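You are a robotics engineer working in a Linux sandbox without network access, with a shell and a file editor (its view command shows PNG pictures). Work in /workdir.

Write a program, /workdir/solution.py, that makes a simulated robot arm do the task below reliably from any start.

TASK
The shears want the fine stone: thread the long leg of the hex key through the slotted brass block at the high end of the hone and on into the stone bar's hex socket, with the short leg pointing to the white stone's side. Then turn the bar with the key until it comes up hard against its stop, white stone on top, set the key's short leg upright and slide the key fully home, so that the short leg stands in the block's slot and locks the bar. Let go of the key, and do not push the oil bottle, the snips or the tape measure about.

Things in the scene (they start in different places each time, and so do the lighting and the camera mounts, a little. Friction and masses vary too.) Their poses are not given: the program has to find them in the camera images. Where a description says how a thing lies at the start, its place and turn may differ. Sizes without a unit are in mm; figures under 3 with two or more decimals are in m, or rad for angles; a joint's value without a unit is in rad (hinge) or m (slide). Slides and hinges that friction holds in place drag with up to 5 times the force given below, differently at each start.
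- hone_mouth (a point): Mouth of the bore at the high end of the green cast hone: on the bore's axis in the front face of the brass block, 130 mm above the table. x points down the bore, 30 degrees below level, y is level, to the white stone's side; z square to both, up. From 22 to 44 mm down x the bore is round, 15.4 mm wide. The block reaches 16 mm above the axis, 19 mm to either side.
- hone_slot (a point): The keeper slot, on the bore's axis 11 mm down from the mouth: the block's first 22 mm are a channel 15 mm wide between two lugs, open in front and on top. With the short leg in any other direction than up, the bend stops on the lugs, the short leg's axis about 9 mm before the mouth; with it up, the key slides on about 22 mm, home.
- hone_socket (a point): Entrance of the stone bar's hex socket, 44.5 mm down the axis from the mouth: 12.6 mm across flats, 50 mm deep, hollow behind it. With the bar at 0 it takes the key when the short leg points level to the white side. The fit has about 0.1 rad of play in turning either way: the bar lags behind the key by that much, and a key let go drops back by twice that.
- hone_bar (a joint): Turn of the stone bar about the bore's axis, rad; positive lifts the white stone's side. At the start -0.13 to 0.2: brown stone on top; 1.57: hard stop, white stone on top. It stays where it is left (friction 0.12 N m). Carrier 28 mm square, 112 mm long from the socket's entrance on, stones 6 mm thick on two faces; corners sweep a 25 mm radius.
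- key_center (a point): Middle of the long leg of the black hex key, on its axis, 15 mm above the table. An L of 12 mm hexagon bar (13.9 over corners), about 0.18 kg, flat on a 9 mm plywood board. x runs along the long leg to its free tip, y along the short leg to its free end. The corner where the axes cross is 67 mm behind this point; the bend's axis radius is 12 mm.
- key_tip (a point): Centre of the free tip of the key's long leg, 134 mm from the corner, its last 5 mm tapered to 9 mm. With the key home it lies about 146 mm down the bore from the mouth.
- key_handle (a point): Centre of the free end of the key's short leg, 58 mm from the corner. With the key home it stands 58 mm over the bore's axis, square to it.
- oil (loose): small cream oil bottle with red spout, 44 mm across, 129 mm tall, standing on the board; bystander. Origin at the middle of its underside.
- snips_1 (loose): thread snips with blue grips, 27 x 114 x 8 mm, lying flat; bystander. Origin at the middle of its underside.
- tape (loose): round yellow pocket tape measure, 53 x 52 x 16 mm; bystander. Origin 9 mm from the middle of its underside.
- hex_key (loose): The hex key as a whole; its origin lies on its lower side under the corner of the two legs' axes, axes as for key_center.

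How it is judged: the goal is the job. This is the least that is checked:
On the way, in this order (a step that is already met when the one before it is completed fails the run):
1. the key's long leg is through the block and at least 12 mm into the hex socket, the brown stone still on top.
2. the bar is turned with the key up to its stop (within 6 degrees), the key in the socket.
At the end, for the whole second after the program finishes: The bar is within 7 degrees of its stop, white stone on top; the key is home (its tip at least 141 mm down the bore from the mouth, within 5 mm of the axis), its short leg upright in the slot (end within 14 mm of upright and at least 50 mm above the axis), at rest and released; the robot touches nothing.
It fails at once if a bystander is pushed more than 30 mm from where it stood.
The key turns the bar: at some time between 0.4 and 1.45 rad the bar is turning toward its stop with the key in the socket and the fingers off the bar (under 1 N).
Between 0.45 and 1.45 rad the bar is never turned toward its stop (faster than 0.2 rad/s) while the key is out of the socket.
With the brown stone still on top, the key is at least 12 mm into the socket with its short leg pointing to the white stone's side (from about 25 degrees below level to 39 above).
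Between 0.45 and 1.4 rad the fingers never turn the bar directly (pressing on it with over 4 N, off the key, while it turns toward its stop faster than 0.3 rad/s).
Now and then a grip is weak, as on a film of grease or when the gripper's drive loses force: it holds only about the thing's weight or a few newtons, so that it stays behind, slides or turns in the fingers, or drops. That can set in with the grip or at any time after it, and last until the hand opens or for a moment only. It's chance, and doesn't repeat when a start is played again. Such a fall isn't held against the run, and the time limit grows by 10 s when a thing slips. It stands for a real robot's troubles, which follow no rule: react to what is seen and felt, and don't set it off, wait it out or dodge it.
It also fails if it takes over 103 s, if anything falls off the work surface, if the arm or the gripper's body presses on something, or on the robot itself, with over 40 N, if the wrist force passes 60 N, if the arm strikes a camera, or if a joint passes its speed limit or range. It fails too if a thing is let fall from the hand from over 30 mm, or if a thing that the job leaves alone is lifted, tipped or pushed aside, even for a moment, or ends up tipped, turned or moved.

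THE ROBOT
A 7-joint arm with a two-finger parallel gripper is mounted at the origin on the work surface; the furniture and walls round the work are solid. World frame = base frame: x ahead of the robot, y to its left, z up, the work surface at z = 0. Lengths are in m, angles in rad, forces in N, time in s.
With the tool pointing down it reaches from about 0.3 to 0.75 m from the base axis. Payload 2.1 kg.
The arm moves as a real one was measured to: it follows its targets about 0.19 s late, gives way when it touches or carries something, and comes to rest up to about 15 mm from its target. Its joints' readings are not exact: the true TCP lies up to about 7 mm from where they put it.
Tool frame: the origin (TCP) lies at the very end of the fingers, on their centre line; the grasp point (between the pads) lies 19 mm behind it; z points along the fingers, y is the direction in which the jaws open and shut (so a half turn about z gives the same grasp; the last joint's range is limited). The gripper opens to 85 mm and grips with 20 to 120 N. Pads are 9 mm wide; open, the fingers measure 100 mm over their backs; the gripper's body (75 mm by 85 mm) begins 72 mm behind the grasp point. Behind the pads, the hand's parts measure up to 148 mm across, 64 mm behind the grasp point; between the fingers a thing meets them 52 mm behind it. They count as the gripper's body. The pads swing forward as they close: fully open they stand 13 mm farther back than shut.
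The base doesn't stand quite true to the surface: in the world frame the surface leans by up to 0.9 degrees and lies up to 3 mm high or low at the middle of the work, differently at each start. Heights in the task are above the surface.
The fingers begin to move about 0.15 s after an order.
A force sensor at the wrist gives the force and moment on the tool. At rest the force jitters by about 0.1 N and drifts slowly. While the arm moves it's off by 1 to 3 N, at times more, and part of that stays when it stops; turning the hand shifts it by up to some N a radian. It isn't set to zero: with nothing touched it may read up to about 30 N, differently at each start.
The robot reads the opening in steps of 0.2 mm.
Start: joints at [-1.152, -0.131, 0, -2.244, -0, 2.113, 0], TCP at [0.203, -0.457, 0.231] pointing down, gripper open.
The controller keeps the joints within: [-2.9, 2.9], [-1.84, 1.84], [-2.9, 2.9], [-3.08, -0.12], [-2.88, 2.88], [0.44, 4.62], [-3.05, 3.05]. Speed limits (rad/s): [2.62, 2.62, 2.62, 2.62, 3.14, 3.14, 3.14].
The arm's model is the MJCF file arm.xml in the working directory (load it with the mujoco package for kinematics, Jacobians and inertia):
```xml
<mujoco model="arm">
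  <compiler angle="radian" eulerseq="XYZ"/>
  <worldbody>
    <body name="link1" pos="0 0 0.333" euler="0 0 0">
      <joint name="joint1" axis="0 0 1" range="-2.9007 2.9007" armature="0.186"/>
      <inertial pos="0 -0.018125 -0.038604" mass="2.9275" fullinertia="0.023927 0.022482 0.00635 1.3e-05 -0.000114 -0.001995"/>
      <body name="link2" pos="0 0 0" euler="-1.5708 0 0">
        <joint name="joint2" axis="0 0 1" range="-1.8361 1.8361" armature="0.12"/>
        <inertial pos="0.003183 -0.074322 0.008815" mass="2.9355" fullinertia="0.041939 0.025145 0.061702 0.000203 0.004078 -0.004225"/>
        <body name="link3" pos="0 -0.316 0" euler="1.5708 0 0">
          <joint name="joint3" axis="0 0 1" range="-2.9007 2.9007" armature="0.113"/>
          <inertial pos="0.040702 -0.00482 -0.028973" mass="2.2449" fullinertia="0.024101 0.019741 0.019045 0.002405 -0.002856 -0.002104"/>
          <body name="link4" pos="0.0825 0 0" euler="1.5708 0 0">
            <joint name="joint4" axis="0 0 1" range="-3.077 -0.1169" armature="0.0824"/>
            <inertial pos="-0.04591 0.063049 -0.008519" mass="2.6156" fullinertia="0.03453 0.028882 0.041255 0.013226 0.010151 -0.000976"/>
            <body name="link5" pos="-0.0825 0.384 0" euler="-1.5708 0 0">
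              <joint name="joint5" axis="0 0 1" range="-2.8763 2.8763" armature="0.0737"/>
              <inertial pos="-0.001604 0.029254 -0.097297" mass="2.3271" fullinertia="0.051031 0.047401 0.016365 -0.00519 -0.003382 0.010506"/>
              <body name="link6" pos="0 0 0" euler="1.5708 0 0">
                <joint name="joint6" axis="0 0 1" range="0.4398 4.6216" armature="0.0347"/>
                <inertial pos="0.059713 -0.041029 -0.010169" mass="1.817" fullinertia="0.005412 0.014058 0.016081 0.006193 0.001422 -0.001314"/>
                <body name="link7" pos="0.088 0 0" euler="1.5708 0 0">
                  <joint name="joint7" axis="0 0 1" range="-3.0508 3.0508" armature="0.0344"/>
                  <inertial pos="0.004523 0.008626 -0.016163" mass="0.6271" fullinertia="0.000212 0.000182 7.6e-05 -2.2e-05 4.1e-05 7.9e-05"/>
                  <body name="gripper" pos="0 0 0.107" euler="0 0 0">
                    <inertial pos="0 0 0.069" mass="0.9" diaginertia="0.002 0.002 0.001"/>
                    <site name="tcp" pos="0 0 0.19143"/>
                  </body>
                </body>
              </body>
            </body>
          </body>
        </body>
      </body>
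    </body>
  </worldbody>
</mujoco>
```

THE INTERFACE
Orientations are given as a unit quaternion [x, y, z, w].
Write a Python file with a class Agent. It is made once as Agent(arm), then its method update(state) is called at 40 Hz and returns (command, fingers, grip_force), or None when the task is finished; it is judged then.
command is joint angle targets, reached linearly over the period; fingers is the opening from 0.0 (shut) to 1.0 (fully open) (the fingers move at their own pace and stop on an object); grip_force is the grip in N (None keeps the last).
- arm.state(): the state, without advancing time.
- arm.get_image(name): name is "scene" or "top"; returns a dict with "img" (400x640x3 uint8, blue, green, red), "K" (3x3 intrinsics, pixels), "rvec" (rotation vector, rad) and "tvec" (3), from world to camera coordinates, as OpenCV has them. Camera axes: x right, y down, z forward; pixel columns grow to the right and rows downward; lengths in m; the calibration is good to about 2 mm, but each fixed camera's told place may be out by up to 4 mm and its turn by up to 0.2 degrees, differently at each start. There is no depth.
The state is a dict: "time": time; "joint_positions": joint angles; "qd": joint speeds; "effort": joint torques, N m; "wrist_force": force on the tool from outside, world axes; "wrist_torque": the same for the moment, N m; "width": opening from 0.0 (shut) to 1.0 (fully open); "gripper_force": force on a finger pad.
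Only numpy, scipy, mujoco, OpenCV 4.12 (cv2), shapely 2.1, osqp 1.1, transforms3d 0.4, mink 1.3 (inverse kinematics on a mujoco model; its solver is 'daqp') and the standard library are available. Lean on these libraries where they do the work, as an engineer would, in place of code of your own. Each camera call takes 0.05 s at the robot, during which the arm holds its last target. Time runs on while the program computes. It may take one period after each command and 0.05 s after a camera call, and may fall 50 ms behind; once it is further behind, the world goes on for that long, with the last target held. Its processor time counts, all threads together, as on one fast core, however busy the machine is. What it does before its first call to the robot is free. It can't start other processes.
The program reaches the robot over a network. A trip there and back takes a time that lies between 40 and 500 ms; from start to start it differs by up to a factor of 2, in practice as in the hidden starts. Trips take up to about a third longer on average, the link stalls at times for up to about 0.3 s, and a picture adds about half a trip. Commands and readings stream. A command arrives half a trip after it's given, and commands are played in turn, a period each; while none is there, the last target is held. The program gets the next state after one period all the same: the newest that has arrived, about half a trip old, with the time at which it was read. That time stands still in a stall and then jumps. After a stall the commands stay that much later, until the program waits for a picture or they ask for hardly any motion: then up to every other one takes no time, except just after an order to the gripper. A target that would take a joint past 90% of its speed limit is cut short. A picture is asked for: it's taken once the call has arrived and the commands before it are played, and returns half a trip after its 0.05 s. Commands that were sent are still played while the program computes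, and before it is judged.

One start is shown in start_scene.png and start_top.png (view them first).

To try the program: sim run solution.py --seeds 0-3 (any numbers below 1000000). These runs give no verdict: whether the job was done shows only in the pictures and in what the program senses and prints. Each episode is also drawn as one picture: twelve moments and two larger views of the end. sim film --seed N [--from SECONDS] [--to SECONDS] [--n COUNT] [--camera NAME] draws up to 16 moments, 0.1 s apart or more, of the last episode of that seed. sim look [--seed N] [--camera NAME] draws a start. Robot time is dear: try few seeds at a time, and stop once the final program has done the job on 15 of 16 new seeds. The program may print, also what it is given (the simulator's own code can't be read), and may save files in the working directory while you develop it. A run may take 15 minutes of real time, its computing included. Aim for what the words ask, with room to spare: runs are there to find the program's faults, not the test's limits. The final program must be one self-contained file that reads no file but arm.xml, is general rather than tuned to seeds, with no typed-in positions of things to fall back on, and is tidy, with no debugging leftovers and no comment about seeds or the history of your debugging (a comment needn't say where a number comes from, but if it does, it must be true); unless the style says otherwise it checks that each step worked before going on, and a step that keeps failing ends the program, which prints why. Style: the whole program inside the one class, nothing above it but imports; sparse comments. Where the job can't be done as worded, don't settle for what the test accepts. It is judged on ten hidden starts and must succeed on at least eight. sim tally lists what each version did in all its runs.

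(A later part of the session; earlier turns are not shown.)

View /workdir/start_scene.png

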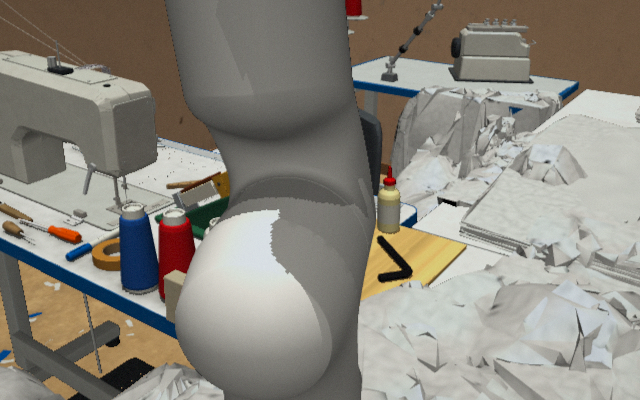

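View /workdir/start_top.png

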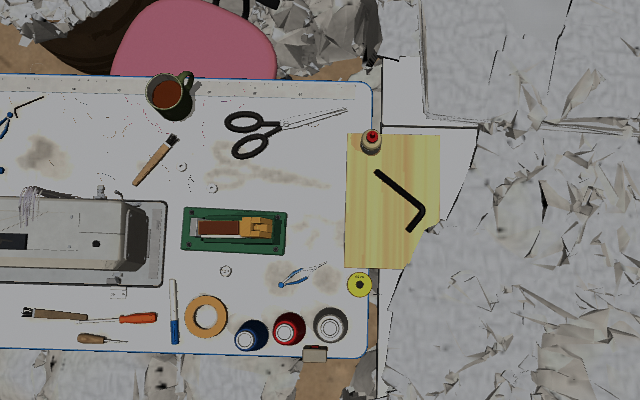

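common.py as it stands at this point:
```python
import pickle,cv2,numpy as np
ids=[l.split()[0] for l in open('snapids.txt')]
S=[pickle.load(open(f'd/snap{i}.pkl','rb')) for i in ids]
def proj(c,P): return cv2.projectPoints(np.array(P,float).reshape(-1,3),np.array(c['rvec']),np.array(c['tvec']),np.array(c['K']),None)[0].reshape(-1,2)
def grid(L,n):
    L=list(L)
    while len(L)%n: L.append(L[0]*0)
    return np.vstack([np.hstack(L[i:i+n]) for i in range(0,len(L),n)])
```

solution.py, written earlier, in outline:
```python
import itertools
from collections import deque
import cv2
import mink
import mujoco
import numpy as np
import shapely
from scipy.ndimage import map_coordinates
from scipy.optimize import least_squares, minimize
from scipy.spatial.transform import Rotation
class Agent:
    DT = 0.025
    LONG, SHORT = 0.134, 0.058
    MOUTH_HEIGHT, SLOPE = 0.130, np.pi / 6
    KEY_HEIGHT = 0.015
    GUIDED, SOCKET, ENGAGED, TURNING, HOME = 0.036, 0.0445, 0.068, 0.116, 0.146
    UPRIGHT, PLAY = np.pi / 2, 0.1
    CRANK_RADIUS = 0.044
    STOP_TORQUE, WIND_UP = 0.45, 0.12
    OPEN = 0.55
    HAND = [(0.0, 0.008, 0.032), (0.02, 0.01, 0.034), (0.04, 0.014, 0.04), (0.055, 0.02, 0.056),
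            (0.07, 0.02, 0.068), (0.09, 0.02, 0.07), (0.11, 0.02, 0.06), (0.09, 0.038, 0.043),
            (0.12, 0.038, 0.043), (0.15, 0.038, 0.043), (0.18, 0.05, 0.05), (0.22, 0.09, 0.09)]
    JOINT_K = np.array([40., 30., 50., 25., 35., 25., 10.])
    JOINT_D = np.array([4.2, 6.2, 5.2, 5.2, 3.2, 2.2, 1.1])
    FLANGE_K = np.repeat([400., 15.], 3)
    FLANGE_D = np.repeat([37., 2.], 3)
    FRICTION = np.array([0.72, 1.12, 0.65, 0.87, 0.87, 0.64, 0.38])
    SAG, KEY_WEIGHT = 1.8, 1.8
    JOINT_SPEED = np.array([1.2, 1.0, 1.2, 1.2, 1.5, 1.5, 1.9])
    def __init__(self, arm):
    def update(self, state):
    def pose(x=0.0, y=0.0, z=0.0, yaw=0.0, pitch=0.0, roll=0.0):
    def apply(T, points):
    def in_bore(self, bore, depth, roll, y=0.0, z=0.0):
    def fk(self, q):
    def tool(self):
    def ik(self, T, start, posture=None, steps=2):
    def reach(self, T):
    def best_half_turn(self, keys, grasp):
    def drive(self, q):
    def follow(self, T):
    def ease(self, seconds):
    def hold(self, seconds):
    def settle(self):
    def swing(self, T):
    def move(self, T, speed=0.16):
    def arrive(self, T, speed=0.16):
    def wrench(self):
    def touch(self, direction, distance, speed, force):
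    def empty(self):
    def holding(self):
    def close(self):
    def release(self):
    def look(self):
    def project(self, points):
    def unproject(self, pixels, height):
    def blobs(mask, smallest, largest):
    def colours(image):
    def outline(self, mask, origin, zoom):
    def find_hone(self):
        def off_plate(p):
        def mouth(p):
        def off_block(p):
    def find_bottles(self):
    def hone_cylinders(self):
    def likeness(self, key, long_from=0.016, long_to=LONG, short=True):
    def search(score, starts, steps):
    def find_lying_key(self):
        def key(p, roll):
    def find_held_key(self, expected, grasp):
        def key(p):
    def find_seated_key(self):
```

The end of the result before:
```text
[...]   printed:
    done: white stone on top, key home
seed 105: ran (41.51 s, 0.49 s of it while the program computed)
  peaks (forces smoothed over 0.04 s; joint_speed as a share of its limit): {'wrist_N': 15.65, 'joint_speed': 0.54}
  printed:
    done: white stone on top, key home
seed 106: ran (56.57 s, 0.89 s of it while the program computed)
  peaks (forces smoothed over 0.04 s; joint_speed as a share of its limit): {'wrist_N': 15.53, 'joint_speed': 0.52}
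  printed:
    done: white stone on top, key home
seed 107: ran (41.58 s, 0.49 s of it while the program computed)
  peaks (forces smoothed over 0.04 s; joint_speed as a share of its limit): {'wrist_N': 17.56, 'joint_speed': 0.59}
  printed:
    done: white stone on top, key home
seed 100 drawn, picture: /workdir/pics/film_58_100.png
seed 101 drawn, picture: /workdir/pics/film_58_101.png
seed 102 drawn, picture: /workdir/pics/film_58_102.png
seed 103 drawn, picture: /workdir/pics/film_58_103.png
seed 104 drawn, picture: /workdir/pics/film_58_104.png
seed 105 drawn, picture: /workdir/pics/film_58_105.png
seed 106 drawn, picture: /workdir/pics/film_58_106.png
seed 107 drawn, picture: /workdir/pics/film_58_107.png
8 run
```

```bash
cd /workdir; for s in 100 102 106; do sim film --seed $s --from 0 --to 24 --n 8 --camera top; done; python -c "
import cv2,glob,numpy as np
I=[cv2.imread(glob.glob(f'pics/part_*_{s}.png')[0]) for s in (100,102,106)];cv2.imwrite('m.png',np.vstack(I))"
```

View /workdir/m.png

```text
picture: /workdir/pics/part_2_100.png
picture: /workdir/pics/part_3_102.png
picture: /workdir/pics/part_4_106.png
```

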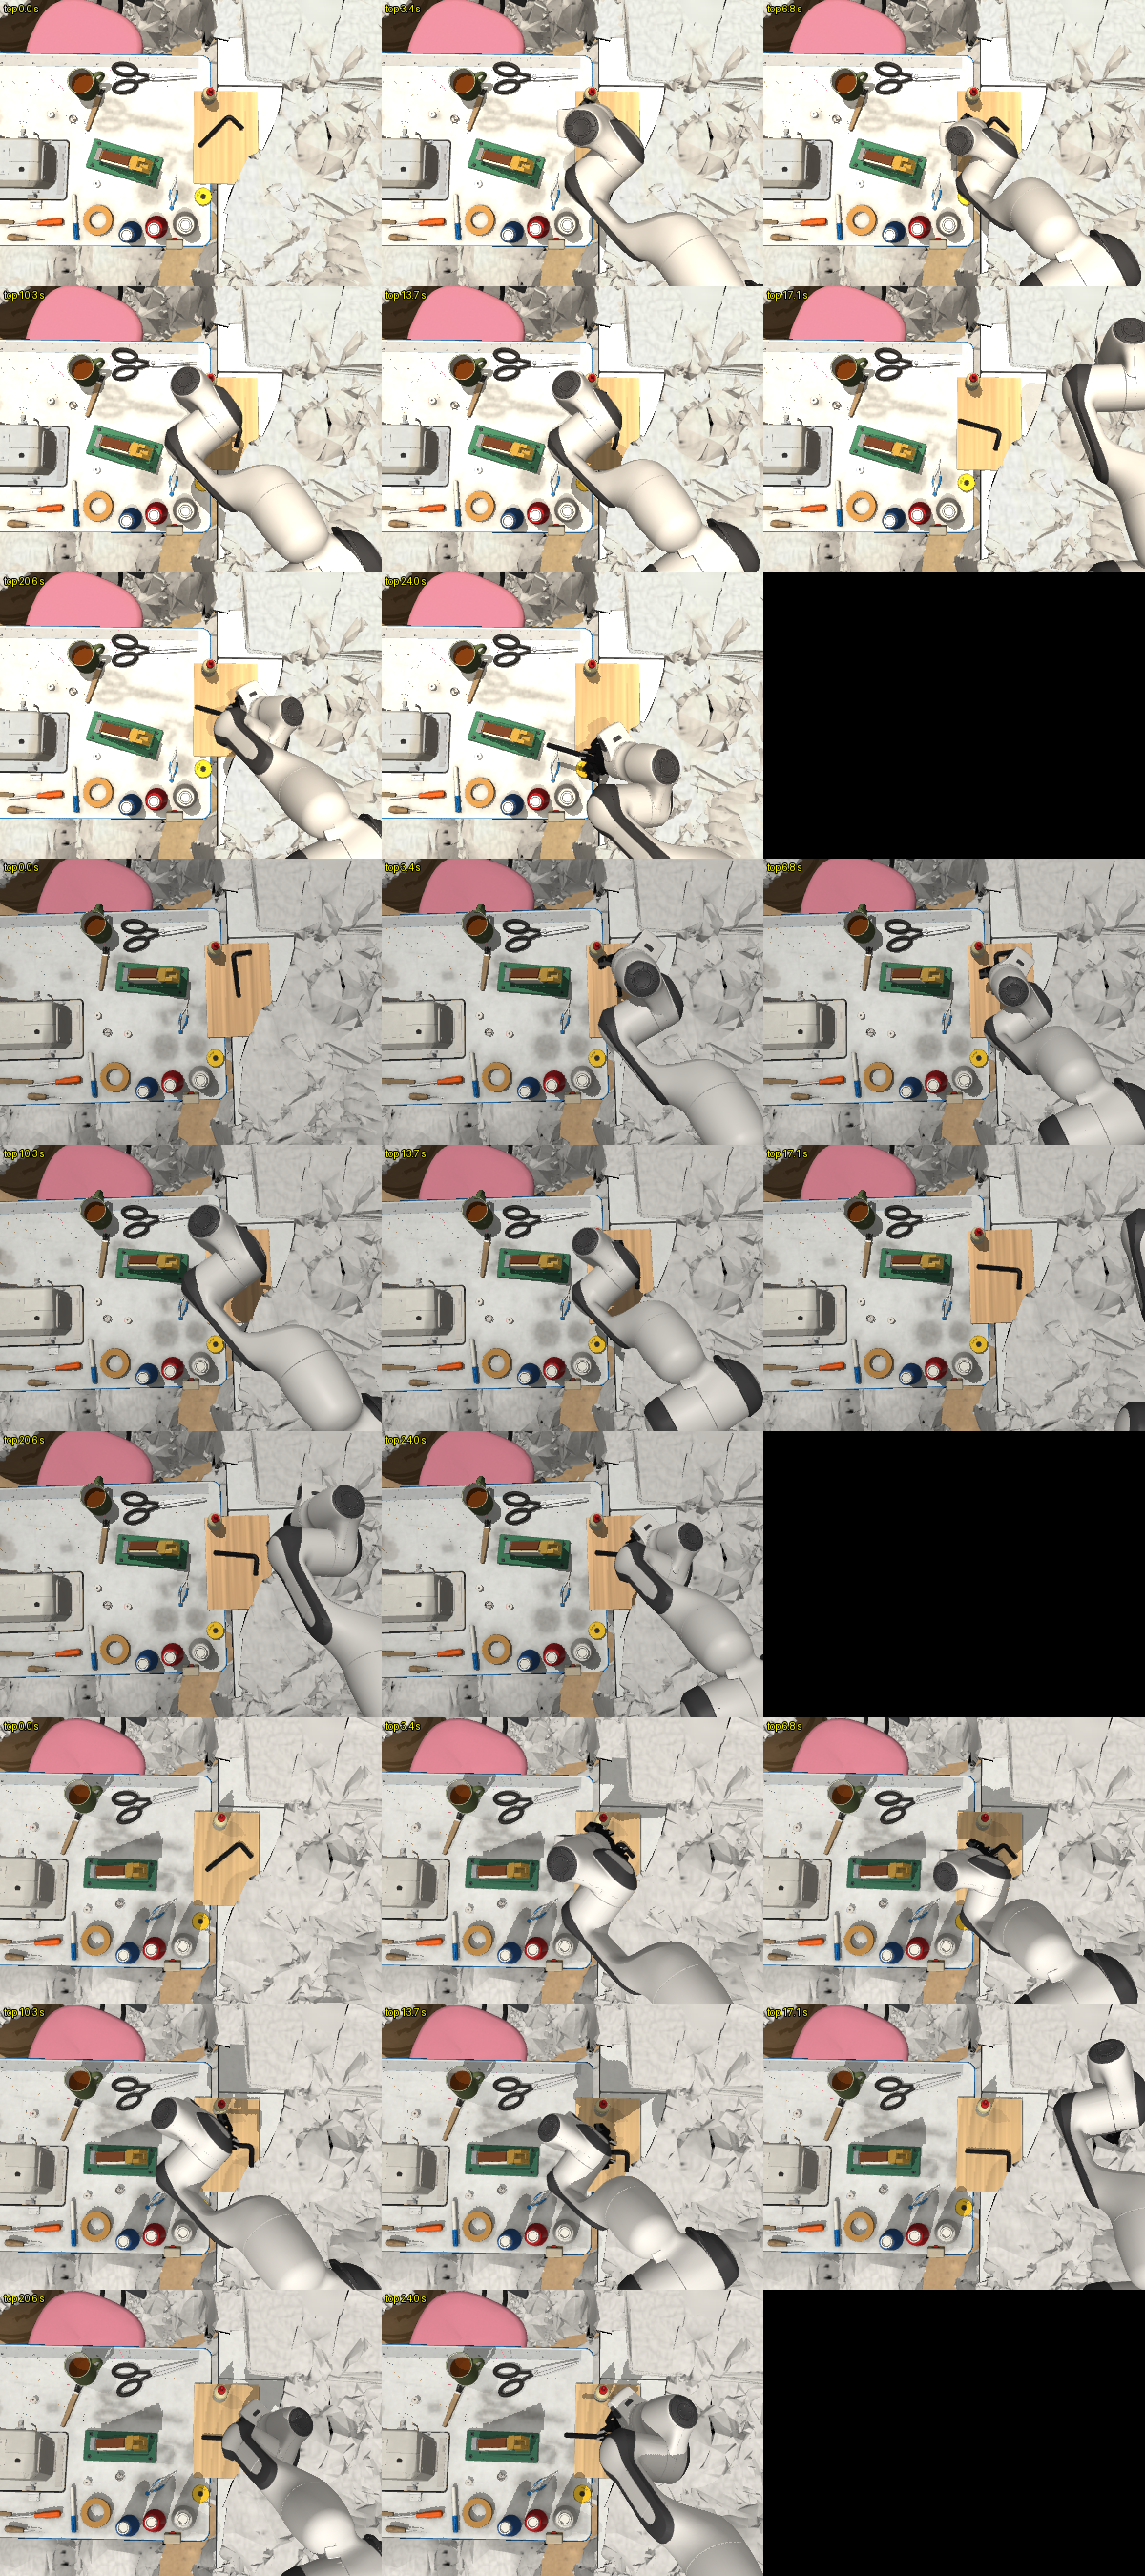

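```bash
cd /workdir; sed -n '215,811p' solution.py
```

```text
        for again in (False, True):
            if again:
                yield from self.release()
            self.fingers = 0.0
            yield from self.hold(self.lag + 0.3)
            for _ in range(30):
                if self.holding():
                    break
                yield self.drive(self.q)
            yield from self.hold(0.25)
            if self.holding() or self.empty():
                break
        return self.holding()

    def release(self):
        self.fingers, self.payload = self.OPEN, 0.0
        for _ in range(60):
            yield self.drive(self.q)
            if self.state["width"] > self.OPEN - 0.1:
                break

    # ---------------------------------------------------------------- vision

    def look(self):
        before = self.arm.state()["time"]
        view = self.arm.get_image("top")
        self.state = self.arm.state()
        self.lag = 0.5 * self.lag + 0.5 * np.clip(self.state["time"] - before + 0.05, 0.2, 0.7)
        self.K = np.array(view["K"])
        self.camera = np.eye(4)
        self.camera[:3, :3] = Rotation.from_rotvec(np.ravel(view["rvec"])).as_matrix()
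        self.camera[:3, 3] = np.ravel(view["tvec"])
        image = view["img"].astype(np.float32)
        if self.white is None:
            self.white = np.median(image.reshape(-1, 3), axis=0)
        self.image = image * (140 / self.white)
        # How much darker each pixel is than its surroundings, for things no wider than the key.
        value = self.image.max(axis=2)
        around = cv2.morphologyEx(value, cv2.MORPH_CLOSE, cv2.getStructuringElement(cv2.MORPH_ELLIPSE, (13, 13)))
        self.dark = (around - value) / np.maximum(around - np.percentile(value, 0.1), 25)

    def project(self, points):
        rays = self.apply(self.camera, points) @ self.K.T
        return rays[:, :2] / rays[:, 2:]

    def unproject(self, pixels, height):
        world = np.linalg.inv(self.camera)
        rays = np.c_[pixels, np.ones(len(pixels))] @ np.linalg.inv(self.K).T @ world[:3, :3].T
        return world[:3, 3] + rays * (height - world[2, 3]) / rays[:, 2:]

    @staticmethod
    def blobs(mask, smallest, largest):
        count, labels, stats, _ = cv2.connectedComponentsWithStats(mask.astype(np.uint8))
        return [np.argwhere(labels == i)[:, ::-1] for i in np.argsort(-stats[1:, 4]) + 1
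                if smallest <= stats[i, 4] <= largest]

    @staticmethod
    def colours(image):
        blue, green, red = cv2.split(image)
        hue = cv2.cvtColor(image, cv2.COLOR_BGR2HSV)[..., 0]
        return hue, red - blue, (green - red > 0.1 * green + 2) & (green > blue)

    def outline(self, mask, origin, zoom):
        """Points round the convex hull of a zoomed mask's largest blob, in picture pixels."""
        mask = cv2.morphologyEx(mask.astype(np.uint8), cv2.MORPH_OPEN, np.ones((2 * zoom + 1,) * 2))
        contours = cv2.findContours(mask, cv2.RETR_EXTERNAL, cv2.CHAIN_APPROX_SIMPLE)[0]
        if not contours:
            raise RuntimeError("the hone is not in view")
        hull = cv2.convexHull(max(contours, key=cv2.contourArea))[:, 0]
        ring = shapely.LinearRing((hull + 0.5) / zoom - 0.5 + origin)
        return shapely.get_coordinates(ring.interpolate(np.linspace(0, 1, 150), normalized=True))

    def find_hone(self):
        """The mouth's frame: heading from the green base plate, place from the brass block."""
        green = cv2.morphologyEx(self.colours(self.image)[2].astype(np.uint8), cv2.MORPH_CLOSE, np.ones((5, 5)))
        plates = self.blobs(green, 1200, 7000)
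        if not plates:
            raise RuntimeError("the hone is not in view")
        origin, end, zoom = np.maximum(plates[0].min(axis=0) - 8, 0), plates[0].max(axis=0) + 9, 4
        crop = cv2.resize(self.image[origin[1]:end[1], origin[0]:end[0]], None, fx=zoom, fy=zoom)
        hue, warmth, green = self.colours(crop)
        near = np.zeros(hue.shape, np.uint8)
        cv2.fillConvexPoly(near, cv2.convexHull((plates[0] - origin).astype(np.int32) * zoom), 1)
        brass = (hue > 25) & (hue < 62) & (cv2.dilate(near, np.ones((25, 25))) > 0)
        brass &= warmth > 0.3 * np.percentile(warmth[near > 0], 95)
        block = self.outline(brass, origin, zoom)
        rim = self.unproject(self.outline(green, origin, zoom), 0.008)[:, :2]

        centre, size, angle = cv2.minAreaRect(rim.astype(np.float32))
        yaw = np.radians(angle) + (np.pi / 2 if size[0] < size[1] else 0)
        guess = self.unproject(block, self.MOUTH_HEIGHT - 0.01).mean(axis=0)[:2]
        if (guess - centre) @ [np.cos(yaw), np.sin(yaw)] > 0:
            yaw += np.pi

        def off_plate(p):
            return (np.abs((rim - p[:2]) @ self.pose(yaw=p[2])[:2, :2]) - p[3:]).max(axis=1)

        yaw = least_squares(off_plate, [*centre, yaw, max(size) / 2, min(size) / 2],
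                            loss="cauchy", f_scale=0.0007).x[2]
        # The bar's brass end merges with the block in the picture.
        corners = [*itertools.product((0, 0.044), (-0.0185, 0.0185), (-0.024, 0.016)),
                   (0.052, -0.014, 0.014), (0.052, 0.014, 0.014)]

        def mouth(p):
            return self.pose(*p, self.MOUTH_HEIGHT, yaw, self.SLOPE)

        def off_block(p):
            hull = shapely.MultiPoint(self.project(self.apply(mouth(p), corners))).convex_hull
            inside = shapely.contains_xy(hull, *block.T)
            return shapely.distance(hull.exterior, shapely.points(block)) * np.where(inside, -1, 1)

        fit = least_squares(off_block, guess - 0.015 * np.array([np.cos(yaw), np.sin(yaw)]),
                            loss="soft_l1", f_scale=0.3, x_scale=0.001)
        if np.median(np.abs(fit.fun)) > 1.0:
            raise RuntimeError("the brass block was not recognised")
        return mouth(fit.x)

    def find_bottles(self):
        """Upright cylinders (x, y, radius, top) round whatever shows a small red cap."""
        blue, green, red = cv2.split(self.image)
        caps = self.blobs((red > 1.9 * green) & (red > 60) & (np.abs(green - blue) < 0.2 * (red - green)), 25, 260)
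        cylinders = []
        for cap in caps:
            x, y, _ = self.unproject(cap, 0.112).mean(axis=0)
            cylinders += [(x, y, 0.023, 0.105), (x, y, 0.012, 0.142)]
        if not cylinders:
            raise RuntimeError("the oil bottle is not in view")
        return np.array(cylinders)

    def hone_cylinders(self):
        spine = self.apply(self.mouth, np.outer(np.linspace(0, 0.17, 6), [1, 0, 0]))
        return np.array([(x, y, 0.03, z + 0.025) for x, y, z in spine])

    def likeness(self, key, long_from=0.016, long_to=LONG, short=True):
        """How well the picture shows a dark bar, with lighter flanks and ends, at this key pose."""
        legs = []
        if long_to - long_from > 0.01:
            legs.append(([long_from, 0, 0], [long_to, 0, 0], long_to == self.LONG))
        if short:
            legs.append(([0, 0.014, 0], [0, self.SHORT, 0], True))
        total = length = 0.0
        for start, end, free_end in legs:
            ends = self.apply(key, [start, end])
            a, b = self.project(ends)
            mm = 0.001 * self.K[0, 0] / self.apply(self.camera, ends[1])[2]
            span = np.linalg.norm(b - a)
            along = (b - a) / span * mm
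            across = np.array([-along[1], along[0]])
            spine = np.linspace(a, b - 5 * along, 16)
            cuts = spine[:, None] + np.array([-9, -5, 0, 5, 9])[:, None] * across
            cap = b + np.array([-5, -2, 2, 5])[:, None] * along
            dark = map_coordinates(self.dark, np.r_[cuts.reshape(-1, 2), cap].T[::-1], order=1)
            total += span * np.mean(dark[:-4].reshape(-1, 5) @ [-0.5, 0.35, 0.3, 0.35, -0.5])
            length += span
            if free_end:
                total += 14 * mm * dark[-4:] @ [0.5, 0.5, -0.5, -0.5]
                length += 14 * mm
        return total / length

    @staticmethod
    def search(score, starts, steps):
        """The best of the starts, polished; returns it with its score."""
        best = np.array(max(starts, key=score), float)
        simplex = np.vstack([np.zeros(len(best)), np.eye(len(best))])
        fit = minimize(lambda u: -score(best + u * steps), simplex[0], method="Nelder-Mead",
                       options=dict(initial_simplex=simplex, xatol=0.03, fatol=1e-3, maxfev=150))
        return best + fit.x * steps, -fit.fun

    def find_lying_key(self):
        """The key's pose where it lies flat, either side up, or None."""
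        cell, cells, half = 0.004, 200, 27
        x, y = np.meshgrid(*(self.mouth[:2, 3:] + cell * (np.arange(cells) - cells / 2)))
        grid = self.project(np.c_[x.ravel(), y.ravel(), np.full(x.size, self.KEY_HEIGHT)])
        plan = map_coordinates(cv2.blur(self.dark, (2, 2)), grid.T[::-1], order=1).reshape(x.shape)

        def key(p, roll):
            return self.pose(p[0], p[1], self.KEY_HEIGHT, p[2], roll=roll) @ self.pose(-self.LONG / 2)

        found = []
        for roll in (0, np.pi):
            peaks = []
            for yaw in np.arange(0, 2 * np.pi, 0.08):
                spine = self.apply(key((0, 0, yaw), roll), [[0.128, 0, 0], [0, 0, 0], [0, 0.052, 0]])
                spine = np.int32(16 * (spine[:, :2] / cell + half))
                bar, halo = (cv2.polylines(np.zeros((2 * half + 1,) * 2, np.float32), [spine], False, 1, width, 8, 4)
                             for width in (2, 6))
                _, peak, _, at = cv2.minMaxLoc(cv2.filter2D(plan, -1, bar / bar.sum() - halo / halo.sum()))
                peaks.append((peak, x[at[::-1]], y[at[::-1]], yaw))
            p, score = self.search(lambda p: self.likeness(key(p, roll)),
                                   [peak[1:] for peak in sorted(peaks)[-8:]], [0.003, 0.003, 0.04])
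            found.append((score, key(p, roll)))
        score, best = max(found, key=lambda match: match[0])
        return best if score > 0.4 else None

    def find_held_key(self, expected, grasp):
        """The key's offset (along, across, turn about the tip) from where the arm believes it is."""
        def key(p):
            return expected @ self.pose(self.LONG + p[0], p[1], yaw=p[2]) @ self.pose(-self.LONG)

        grid = np.arange(-0.024, 0.025, 0.003)
        p, score = self.search(lambda p: self.likeness(key(p), grasp[0, 3] + 0.025, short=False),
                               itertools.product(grid, grid, [0]), [0.002, 0.002, 0.02])
        return p if score > 0.45 else None

    def find_seated_key(self):
        """Depth and roll of the key in the hone, from the outline that covers most dark, or None."""
        zoom, half = 2, 72
        centre = self.project(self.mouth[None, :3, 3])[0]
        crop = cv2.getRectSubPix(self.dark.astype(np.float32), (2 * half, 2 * half), tuple(centre))
        evidence = cv2.resize(crop, None, fx=zoom, fy=zoom) - 0.45
        mm = 0.001 * zoom * self.K[0, 0] / self.apply(self.camera, self.mouth[:3, 3])[2]

        def score(p):
            shown = max(self.LONG + 0.012 - p[0], 0.008)
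            spine = [[shown, 0, 0], [0.008, 0, 0], [0, 0.008, 0], [0, self.SHORT - 0.004, 0]]
            pixels = (self.project(self.apply(self.in_bore(self.mouth, *p), spine)) - centre + half) * zoom - 0.5
            mask = np.zeros(evidence.shape, np.uint8)
            cv2.polylines(mask, [np.int32(pixels * 16)], False, 255, round(12 * mm), cv2.LINE_AA, 4)
            return float(np.vdot(evidence, mask)) / 255 / mm ** 2

        grid = itertools.product(np.arange(0.03, 0.153, 0.006), np.arange(-np.pi, np.pi, 0.15))
        p, _ = self.search(score, grid, [0.004, 0.08])
        return p if self.likeness(self.in_bore(self.mouth, *p), long_to=self.LONG + 0.012 - p[0]) > 0.28 else None

    def white_on_top(self):
        """Whether the top stone is white and its edge has come round as far as the stop brings it."""
        spots = [(x, y, 0.02) for y in (0, 0.0152, 0.02) for x in np.linspace(0.07, 0.11, 15)]
        pixels = self.project(self.apply(self.mouth, spots)).T[::-1]
        blue, red = (map_coordinates(self.image[..., c], pixels, order=1).reshape(3, -1) for c in (0, 2))
        middle, edge, beyond = blue.mean(axis=1)
        return middle > 0.75 * red[0].mean() and edge < 0.6 * middle + 0.4 * beyond

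    # ---------------------------------------------------------------- picking

    @staticmethod
    def distance(points, cylinders):
        aside = np.linalg.norm(points[:, None, :2] - cylinders[:, :2], axis=2) - cylinders[:, 2]
        return np.maximum(aside, points[:, 2:] - cylinders[:, 3]).min()

    def clearance(self, tool, cylinders):
        points = [(i * x, j * y, -back) for back, x, y in self.HAND for i in (-1, 0, 1) for j in (-1, -0.5, 0, 0.5, 1)]
        return self.distance(self.apply(tool, points), cylinders)

    def long_grasp(self, along, lean, roll):
        return self.pose(along, roll=roll) @ self.pose(pitch=-lean, roll=np.pi) @ self.pose(z=0.005)

    @staticmethod
    def lying_roll(key):
        return 0.0 if key[2, 2] > 0 else np.pi

    def showing_pose(self, lean, roll):
        """Where the key is held up to the camera: before the mouth, the hand leaning out of view."""
        yaw = np.arctan2(self.mouth[1, 0], self.mouth[0, 0])
        tip = self.pose(*self.mouth[:2, 3], 0.18, yaw) @ self.pose(-0.055, pitch=lean - 0.45)
        return tip @ self.pose(-self.LONG, roll=roll)

    def plan_grasp(self, key, alongs, leans, least_room, stations):
        """The best clear grip across the long leg that reaches the stations: (grasp, lean), or None."""
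        options = []
        for along, lean in itertools.product(alongs, np.radians(leans)):
            grasp = self.long_grasp(along, lean, self.lying_roll(key))
            room = min(self.clearance(key @ grasp, self.obstacles), 0.022)
            if room > least_room:
                options.append((abs(along - 0.042) + 0.03 * abs(lean - 0.35) - 5 * room, lean, grasp))
        for _, lean, grasp in sorted(options, key=lambda option: option[0]):
            grasp = self.best_half_turn([key, self.pose(z=0.19) @ key, *stations(lean)], grasp)
            if grasp is not None:
                return grasp, lean
        return None

    def above(self, tool):
        T = tool.copy()
        T[2, 3] = 0.165 + 0.1 * np.hypot(*tool[:2, 2])
        return T

    def pick(self, key, grasp):
        """Feels for the surface beside the key and grips it; returns the tool pose there, or None."""
        target = key @ grasp
        yield from self.swing(self.above(target))
        yield from self.arrive(self.pose(z=0.014) @ target)
        if (yield from self.touch([0, 0, -1], 0.045, 0.02, 3.0)):
            place = self.tool()
            yield from self.move(self.pose(z=-0.001) @ place)
            if (yield from self.close()):
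                if self.board_offset is None:
                    self.board_offset = place[2, 3] + 0.0015 - target[2, 3]
                self.payload = self.KEY_WEIGHT
                return place
< truncated lines 289-306 >
... []
        for x, y, turn in itertools.product(np.linspace(-0.04, 0.04, 5), (-0.02, 0, 0.02), (0, 0.7, -0.7)):
            key = (self.pose(*self.berth + [x, y, 0], heading + turn, roll=roll) @ self.pose(-self.LONG / 2))
            room = min(self.distance(self.apply(key, np.vstack(outline)), self.obstacles) - 0.02, 0.025,
                       *(self.clearance(key @ g, self.obstacles) for g in (grasp, next_grasp)))
            options.append((np.hypot(x, y) + 0.01 * abs(turn) - 5 * room, key))
        for _, key in sorted(options, key=lambda option: option[0]):
            if self.reach(key @ grasp) is not None:
                return key
        raise RuntimeError("there is no place to lay the key")

    def lay_out(self, key):
        """Takes a crowded or fallen key wherever it can be taken and lays it flat in the open."""
        plan = self.plan_grasp(key, np.arange(0.024, 0.12, 0.008), range(-50, 51, 10), 0.0, lambda lean: [])
        if plan is None:
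            raise RuntimeError("no grip on the key is both clear and within reach")
        goal = self.free_place(self.lying_roll(key), plan[0])
        place = yield from self.pick(key, plan[0])
        if place is not None:
            yield from self.move(self.above(place))
            yield from self.put_down(goal @ plan[0])

    # ---------------------------------------------------------------- threading

    def depth_and_roll(self, grasp):
        key = np.linalg.inv(self.bore) @ self.tool() @ np.linalg.inv(grasp)
        return key[0, 3] + self.LONG, np.arctan2(key[2, 1], key[1, 1])

    def recentre(self, grasp):
        """Moves the believed bore sideways onto the key that it guides."""
        key = np.linalg.inv(self.bore) @ self.tool() @ np.linalg.inv(grasp)
        self.bore = self.bore @ self.pose(0, *self.apply(key, [grasp[0, 3], 0, 0])[1:])

    def slide(self, grasp, goal, roll, sway, force, speed=0.02):
        """Pushes the key down to a depth, wiggling while it sticks; returns whether it got there."""
        depth, stuck = self.depth_and_roll(grasp)[0], 0.0
        yield from self.move(self.in_bore(self.bore, depth, roll) @ grasp)
        for _ in range(int(((goal - depth) / speed + 6) / self.DT)):
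            reached = self.depth_and_roll(grasp)[0]
            if self.empty() or stuck > 4.5 or (reached > self.GUIDED + 0.004 and not self.holding()):
                break
            if reached > goal:
                return True
            load = -self.wrench()[:3] @ self.bore[:3, 0]
            depth = min(depth + speed * self.DT * np.clip(1.5 * (1 - load / force), -0.5, 1), goal + 0.018)
            if load > 0.6 * force:
                stuck += self.DT
            y, z = 0.003 * min(stuck, 1.0) * np.array([np.sin(5 * stuck), np.cos(5 * stuck)])
            yield self.follow(self.in_bore(self.bore, depth, roll + sway * np.sin(1.7 * stuck), y, z) @ grasp)
        return False

    def enter(self, grasp, roll):
        """Slides the key in from the slot's floor, or out again if it gets too little way to stay."""
        # A key that lay upside down stops short of the socket and is turned over afterwards.
        goal = self.ENGAGED if roll == 0 else self.GUIDED + 0.002
        yield from self.slide(grasp, goal, roll + 0.03, 0.2, 7.0)
        yield from self.settle()
        if self.empty():
            return False
        depth = self.depth_and_roll(grasp)[0]
        captive = depth > self.GUIDED
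        if captive and depth < self.ENGAGED and self.holding():
            rest = self.tool()
            yield from self.arrive(rest)
            captive = yield from self.touch(self.bore[:3, 2], 0.016, 0.02, 1.5)
            yield from self.move(rest)
            yield from self.settle()
        if captive:
            self.recentre(grasp)
        else:
            yield from self.move(self.in_bore(self.bore, 0.005, roll) @ grasp, 0.06)
        return captive

    def thread(self, grasp, lean, roll):
        """Brings the held key into the hone; returns whether it is deep enough to stay there."""
        show = self.showing_pose(lean, roll) @ grasp
        yield from self.swing(show)
        yield from self.settle()
        self.look()
        expected = self.pose(z=-self.board_offset) @ self.tool() @ np.linalg.inv(grasp)
        offset = self.find_held_key(expected, grasp) if self.holding() else None
        if offset is None or abs(offset[0]) > 0.026 or abs(offset[2]) > 0.08:
            return False
        # Key and hone are seen in one picture, so the camera's and the arm's errors cancel.
        seen = self.pose(*-expected[:2, :2] @ offset[:2], self.board_offset) @ self.mouth
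        grasp = self.pose(self.LONG, yaw=-offset[2]) @ self.pose(-self.LONG) @ grasp
        # The tip is laid into the slot from above; if it lands on a lug, it is tried to either side.
        for side in (0, 0.004, -0.004):
            hover = self.pose(z=0.026) @ self.in_bore(seen, 0.013, roll, side, -0.001) @ grasp
            yield from self.arrive(hover)
            felt = yield from self.touch([0, 0, -1], 0.044, 0.014, 2.0)
            _, y, z = self.apply(np.linalg.inv(seen) @ self.tool() @ np.linalg.inv(grasp), [self.LONG, 0, 0])
            if felt and z < 0.011:
                self.bore = seen @ self.pose(-np.tan(self.SLOPE) * z, y, z + 0.002)
                if (yield from self.enter(grasp, roll)):
                    return True
            if self.empty():
                return False
            yield from self.move(hover)
            if not felt or z < 0.011:
                break
        yield from self.move(show)
        return False

    def load(self, key):
        """Picks the key up and leaves it in the hone; returns whether it should be there."""
        roll = self.lying_roll(key)

        def stations(lean):
            return [self.showing_pose(lean, roll), self.in_bore(self.mouth, 0, roll),
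                    self.in_bore(self.mouth, self.ENGAGED + 0.01, roll)]

        plan = self.plan_grasp(key, np.arange(0.024, 0.059, 0.006), range(10, 56, 5), 0.009, stations)
        if plan is None or np.linalg.norm(self.apply(key, [self.LONG / 2, 0, 0]) - self.berth) > 0.07:
            yield from self.lay_out(key)
            return False
        grasp, lean = plan
        place = yield from self.pick(key, grasp)
        if place is None:
            return False
        yield from self.move(self.above(place))
        if not (self.holding() and (yield from self.thread(grasp, lean, roll))):
            print("the key slipped or did not go in")
            if not self.empty():
                yield from self.put_down(place)
            self.fingers, self.payload = self.OPEN, 0.0
            return False
        depth = self.depth_and_roll(grasp)[0]
        yield from self.move(self.tool())
        yield from self.release()
        yield from self.move(self.pose(*self.bore[:3, :3] @ [-0.03, 0, 0.085]) @ self.fk(self.q))
        yield from self.swing(self.in_bore(self.bore, depth - 0.09, 0, -0.01, 0.04)
                              @ self.plan_crank(self.ENGAGED, 0, self.UPRIGHT + 0.3))
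        return True

    # ---------------------------------------------------------------- turning

    def plan_crank(self, depth, roll, last_roll):
        """A grip on the short leg's flats from behind, the hand as nearly along the bore as is clear."""
        keys = [self.in_bore(self.bore, d, r) for d in (depth, self.TURNING)
                for r in np.linspace(roll, last_roll, 4)]
        options = []
        for lean in (0, 0.25, -0.25, 0.45):
            grasp = (self.pose(0, self.CRANK_RADIUS, yaw=-lean) @ self.pose(0.02, pitch=np.pi / 2)
                     @ self.pose(yaw=np.pi / 2))
            room = min(self.clearance(key @ grasp, self.bottles) for key in keys)
            options.append((-min(room, 0.015), grasp))
        for _, grasp in sorted(options, key=lambda option: option[0]):
            grasp = self.best_half_turn(keys, grasp)
            if grasp is not None:
                return grasp
        raise RuntimeError("the short leg is out of reach")

    def take_short_leg(self, grasp, depth, roll):
        yield from self.swing(self.in_bore(self.bore, depth - 0.06, roll) @ grasp)
        yield from self.arrive(self.in_bore(self.bore, depth, roll) @ grasp, 0.08)
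        return (yield from self.close())

    def reseat(self, depth, roll):
        """Draws the key clear of the socket, lays its short leg level and pushes it in; returns any trouble."""
        grasp = self.plan_crank(depth, roll, 0)
        if not (yield from self.take_short_leg(grasp, depth, roll)):
            return "no firm grip on the short leg"
        for step in np.linspace(roll, 0.03, 2 + int(abs(roll) / 0.5)):
            yield from self.move(self.in_bore(self.bore, self.GUIDED + 0.004, step) @ grasp, 0.05)
        yield from self.settle()
        if not (yield from self.slide(grasp, self.ENGAGED + 0.01, 0.03, 0.25, 9.0)):
            return "the key would not enter the socket"
        return None

    def torque(self):
        """What the key puts up against being turned towards the stop."""
        force, moment = np.split(self.wrench(), 2)
        return -self.bore[:3, 0] @ (moment + np.cross(self.tool()[:3, 3] - self.bore[:3, 3], force))

    def turn_to_stop(self, grasp, depth, roll, drag):
        """Turns until the torque climbs well above the drag, which is sampled on the way up.

        Returns the hand's roll at which the short leg stands upright, or None.
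        """
        speed = 0.0
        while roll < self.UPRIGHT + self.PLAY + 0.45 and self.holding():
            rolled = self.depth_and_roll(grasp)[1]
            if rolled < self.UPRIGHT - 0.08 and depth == self.TURNING:
                drag.append(self.torque())
            elif drag and self.torque() > np.median(drag) + self.STOP_TORQUE:
                return rolled - self.WIND_UP - self.PLAY
            speed = min(speed + 1.5 * self.DT, np.interp(roll, [1.25, 1.5], [0.6, 0.2]))
            roll += speed * self.DT
            yield self.follow(self.in_bore(self.bore, depth, roll) @ grasp)
        return None

    def crank(self, depth, roll):
        """Turns the bar to its stop by the short leg and slides the key home; returns any trouble."""
        # The drag can only be told from the stop after a run-up.
        start, drag = min(roll, 0.8), deque(maxlen=25)
        grasp = self.plan_crank(depth, start, self.UPRIGHT + 0.3)
        if not (yield from self.take_short_leg(grasp, depth, roll)):
            return "no firm grip on the short leg"
        if depth < self.TURNING - 0.012:
            if not (yield from self.slide(grasp, self.TURNING - 0.01, roll, 0.1, 12.0, 0.03)):
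                return "the key would not slide on"
        yield from self.move(self.in_bore(self.bore, self.TURNING, roll) @ grasp, 0.06)
        if start < roll:
            yield from self.settle()
            yield from self.move(self.in_bore(self.bore, self.TURNING, start) @ grasp)
            yield from self.settle()
        upright = yield from self.turn_to_stop(grasp, self.TURNING, start, drag)
        if upright is None:
            return "the grip gave way or the bar's stop was not felt"
        yield from self.move(self.in_bore(self.bore, self.TURNING, upright) @ grasp)
        yield from self.settle()
        self.recentre(grasp)
        if not (yield from self.slide(grasp, self.HOME - 0.01, upright, -0.12, 11.0)):
            return "the short leg would not enter the slot"
        if not (yield from self.touch(self.bore[:3, 0], 0.035, 0.02, 12.0)):
            return "the end of the slot was not felt"
        # A wiggle at the slot may have drawn the bar back, so it is pressed to its stop once more.
        depth, roll = self.depth_and_roll(grasp)
        yield from self.move(self.in_bore(self.bore, depth + 0.005, roll) @ grasp)
        upright = yield from self.turn_to_stop(grasp, depth + 0.005, roll, drag)
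        if upright is None:
            return "the bar's stop was not felt with the key home"
        yield from self.move(self.in_bore(self.bore, depth + 0.005, upright) @ grasp)
        return None

    def let_go(self):
        yield from self.settle()
        yield from self.move(self.tool())
        yield from self.release()
        yield from self.move(self.fk(self.q) @ self.pose(z=-0.075))

    # ---------------------------------------------------------------- the job

    def survey(self, in_hone):
        """Finds the key: (depth and roll in the hone, None) or (None, its pose lying flat)."""
        if in_hone:
            yield from self.hold(0.15)
            self.look()
            seated = self.find_seated_key()
            if seated is not None:
                return seated, None
        tool = self.fk(self.q)
        aside = np.arctan2(self.mouth[1, 3], self.mouth[0, 3]) - 1.0 - np.arctan2(tool[1, 3], tool[0, 3])
        yield from self.move(self.pose(z=max(0.0, 0.22 - tool[2, 3])) @ tool)
        yield from self.swing(self.pose(yaw=aside) @ self.fk(self.q))
        yield from self.hold(0.3)
        self.look()
        seated = self.find_seated_key()
        return seated, (self.find_lying_key() if seated is None else None)

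    def locked(self, depth, roll):
        return depth > self.HOME - 0.005 and abs(roll - self.UPRIGHT) < 0.25 and self.white_on_top()

    def work(self):
        self.look()
        self.mouth = self.bore = self.find_hone()
        self.bottles = self.find_bottles()
        self.obstacles = np.vstack([self.bottles, self.hone_cylinders()])
        seated, lying = None, self.find_lying_key()
        if lying is None:
            raise RuntimeError("the key is not in view")
        self.berth = self.apply(lying, [self.LONG / 2, 0, 0])
        engaged = doubted = False
        for _ in range(8):
            if lying is not None:
                seated, lying = yield from self.survey((yield from self.load(lying)))
                continue
            if seated is None:
                raise RuntimeError("the key is neither lying in view nor in the hone")
            depth, roll = seated
            engaged = depth > self.SOCKET + 0.01 and (engaged or abs(roll) < 0.45)
            trouble = yield from (self.crank if engaged else self.reseat)(depth, roll)
            yield from self.let_go()
            seated, lying = yield from self.survey(True)
            if trouble:
                print(trouble)
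            elif engaged:
                if seated is not None and self.locked(*seated):
                    return
                if doubted:
                    raise RuntimeError("twice the key felt home but the picture did not agree")
                doubted = True
        raise RuntimeError("too many failed tries")

    def run(self):
        try:
            yield from self.work()
            print("done: white stone on top, key home")
        except RuntimeError as reason:
            print("giving up:", reason)
        yield from self.hold(0.2)
```

```bash
cd /workdir; mkdir -p lk; for s in $(seq 300 379); do f=$(sim look --seed $s --camera top | cut -d' ' -f2); mv $f lk/$s.png; done; cat > v5.py <<'E'
import glob
from common import *
from solution import *
R=[];bad=[]
for f in sorted(glob.glob('lk/*.png')):
    v=dict(S[0][0]);v['img']=cv2.imread(f)
    class A:
        def state(_): return {'time':0}
        def get_image(_,n): return v
    a=Agent(A());a.look()
    try:
        a.mouth=a.find_hone();b=a.find_bottles();k=a.find_lying_key();b=b[::2];b=b[(b[:,1]<.33)&(b[:,0]>.38)]
        bl,g,r=cv2.split(a.image);m=(r>1.9*g)&(r>60)&(abs(g-bl)<.2*(r-g));u,w=a.project([[*b[0,:2],.112]])[0].astype(int) if len(b) else (0,0)
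        R.append((len(b),m[w-10:w+11,u-10:u+11].sum(),a.likeness(k),k[2,2],np.degrees(np.arctan2(a.mouth[1,0],a.mouth[0,0])),a.find_seated_key() is not None))
        im=v['img'].copy();cv2.polylines(im,[a.project(a.apply(a.mouth,[[0,0,.016],[.17,0,.02]])).round().astype(np.int32),a.project(a.apply(a.mouth,[[0,-.019,.016],[0,.019,.016]])).round().astype(np.int32),a.project(a.apply(k,[[.134,0,0],[0,0,0],[0,.058,0]])).round().astype(np.int32)],0,(255,255,0));bad.append((R[-1][1],im[100:290,160:450]))
    except Exception as e: print(f,repr(e))
R=np.array(R,float);print(len(R),R.min(0),np.median(R,0),R.max(0),np.sort(R[:,1])[:8])
cv2.imwrite('m.png',grid([b[1] for b in sorted(bad,key=lambda b:b[0])[:30]],6))
E
python v5.py
```

View /workdir/m.png

```text
80 [ 1.         65.          0.55668606 -1.         73.42361547  0.        ] [ 1.         79.5         0.83023453  1.         90.58382101  0.        ] [  1.         100.           0.91544331   1.         108.69179218
   1.        ] [65. 67. 69. 70. 70. 71. 71. 72.]
```

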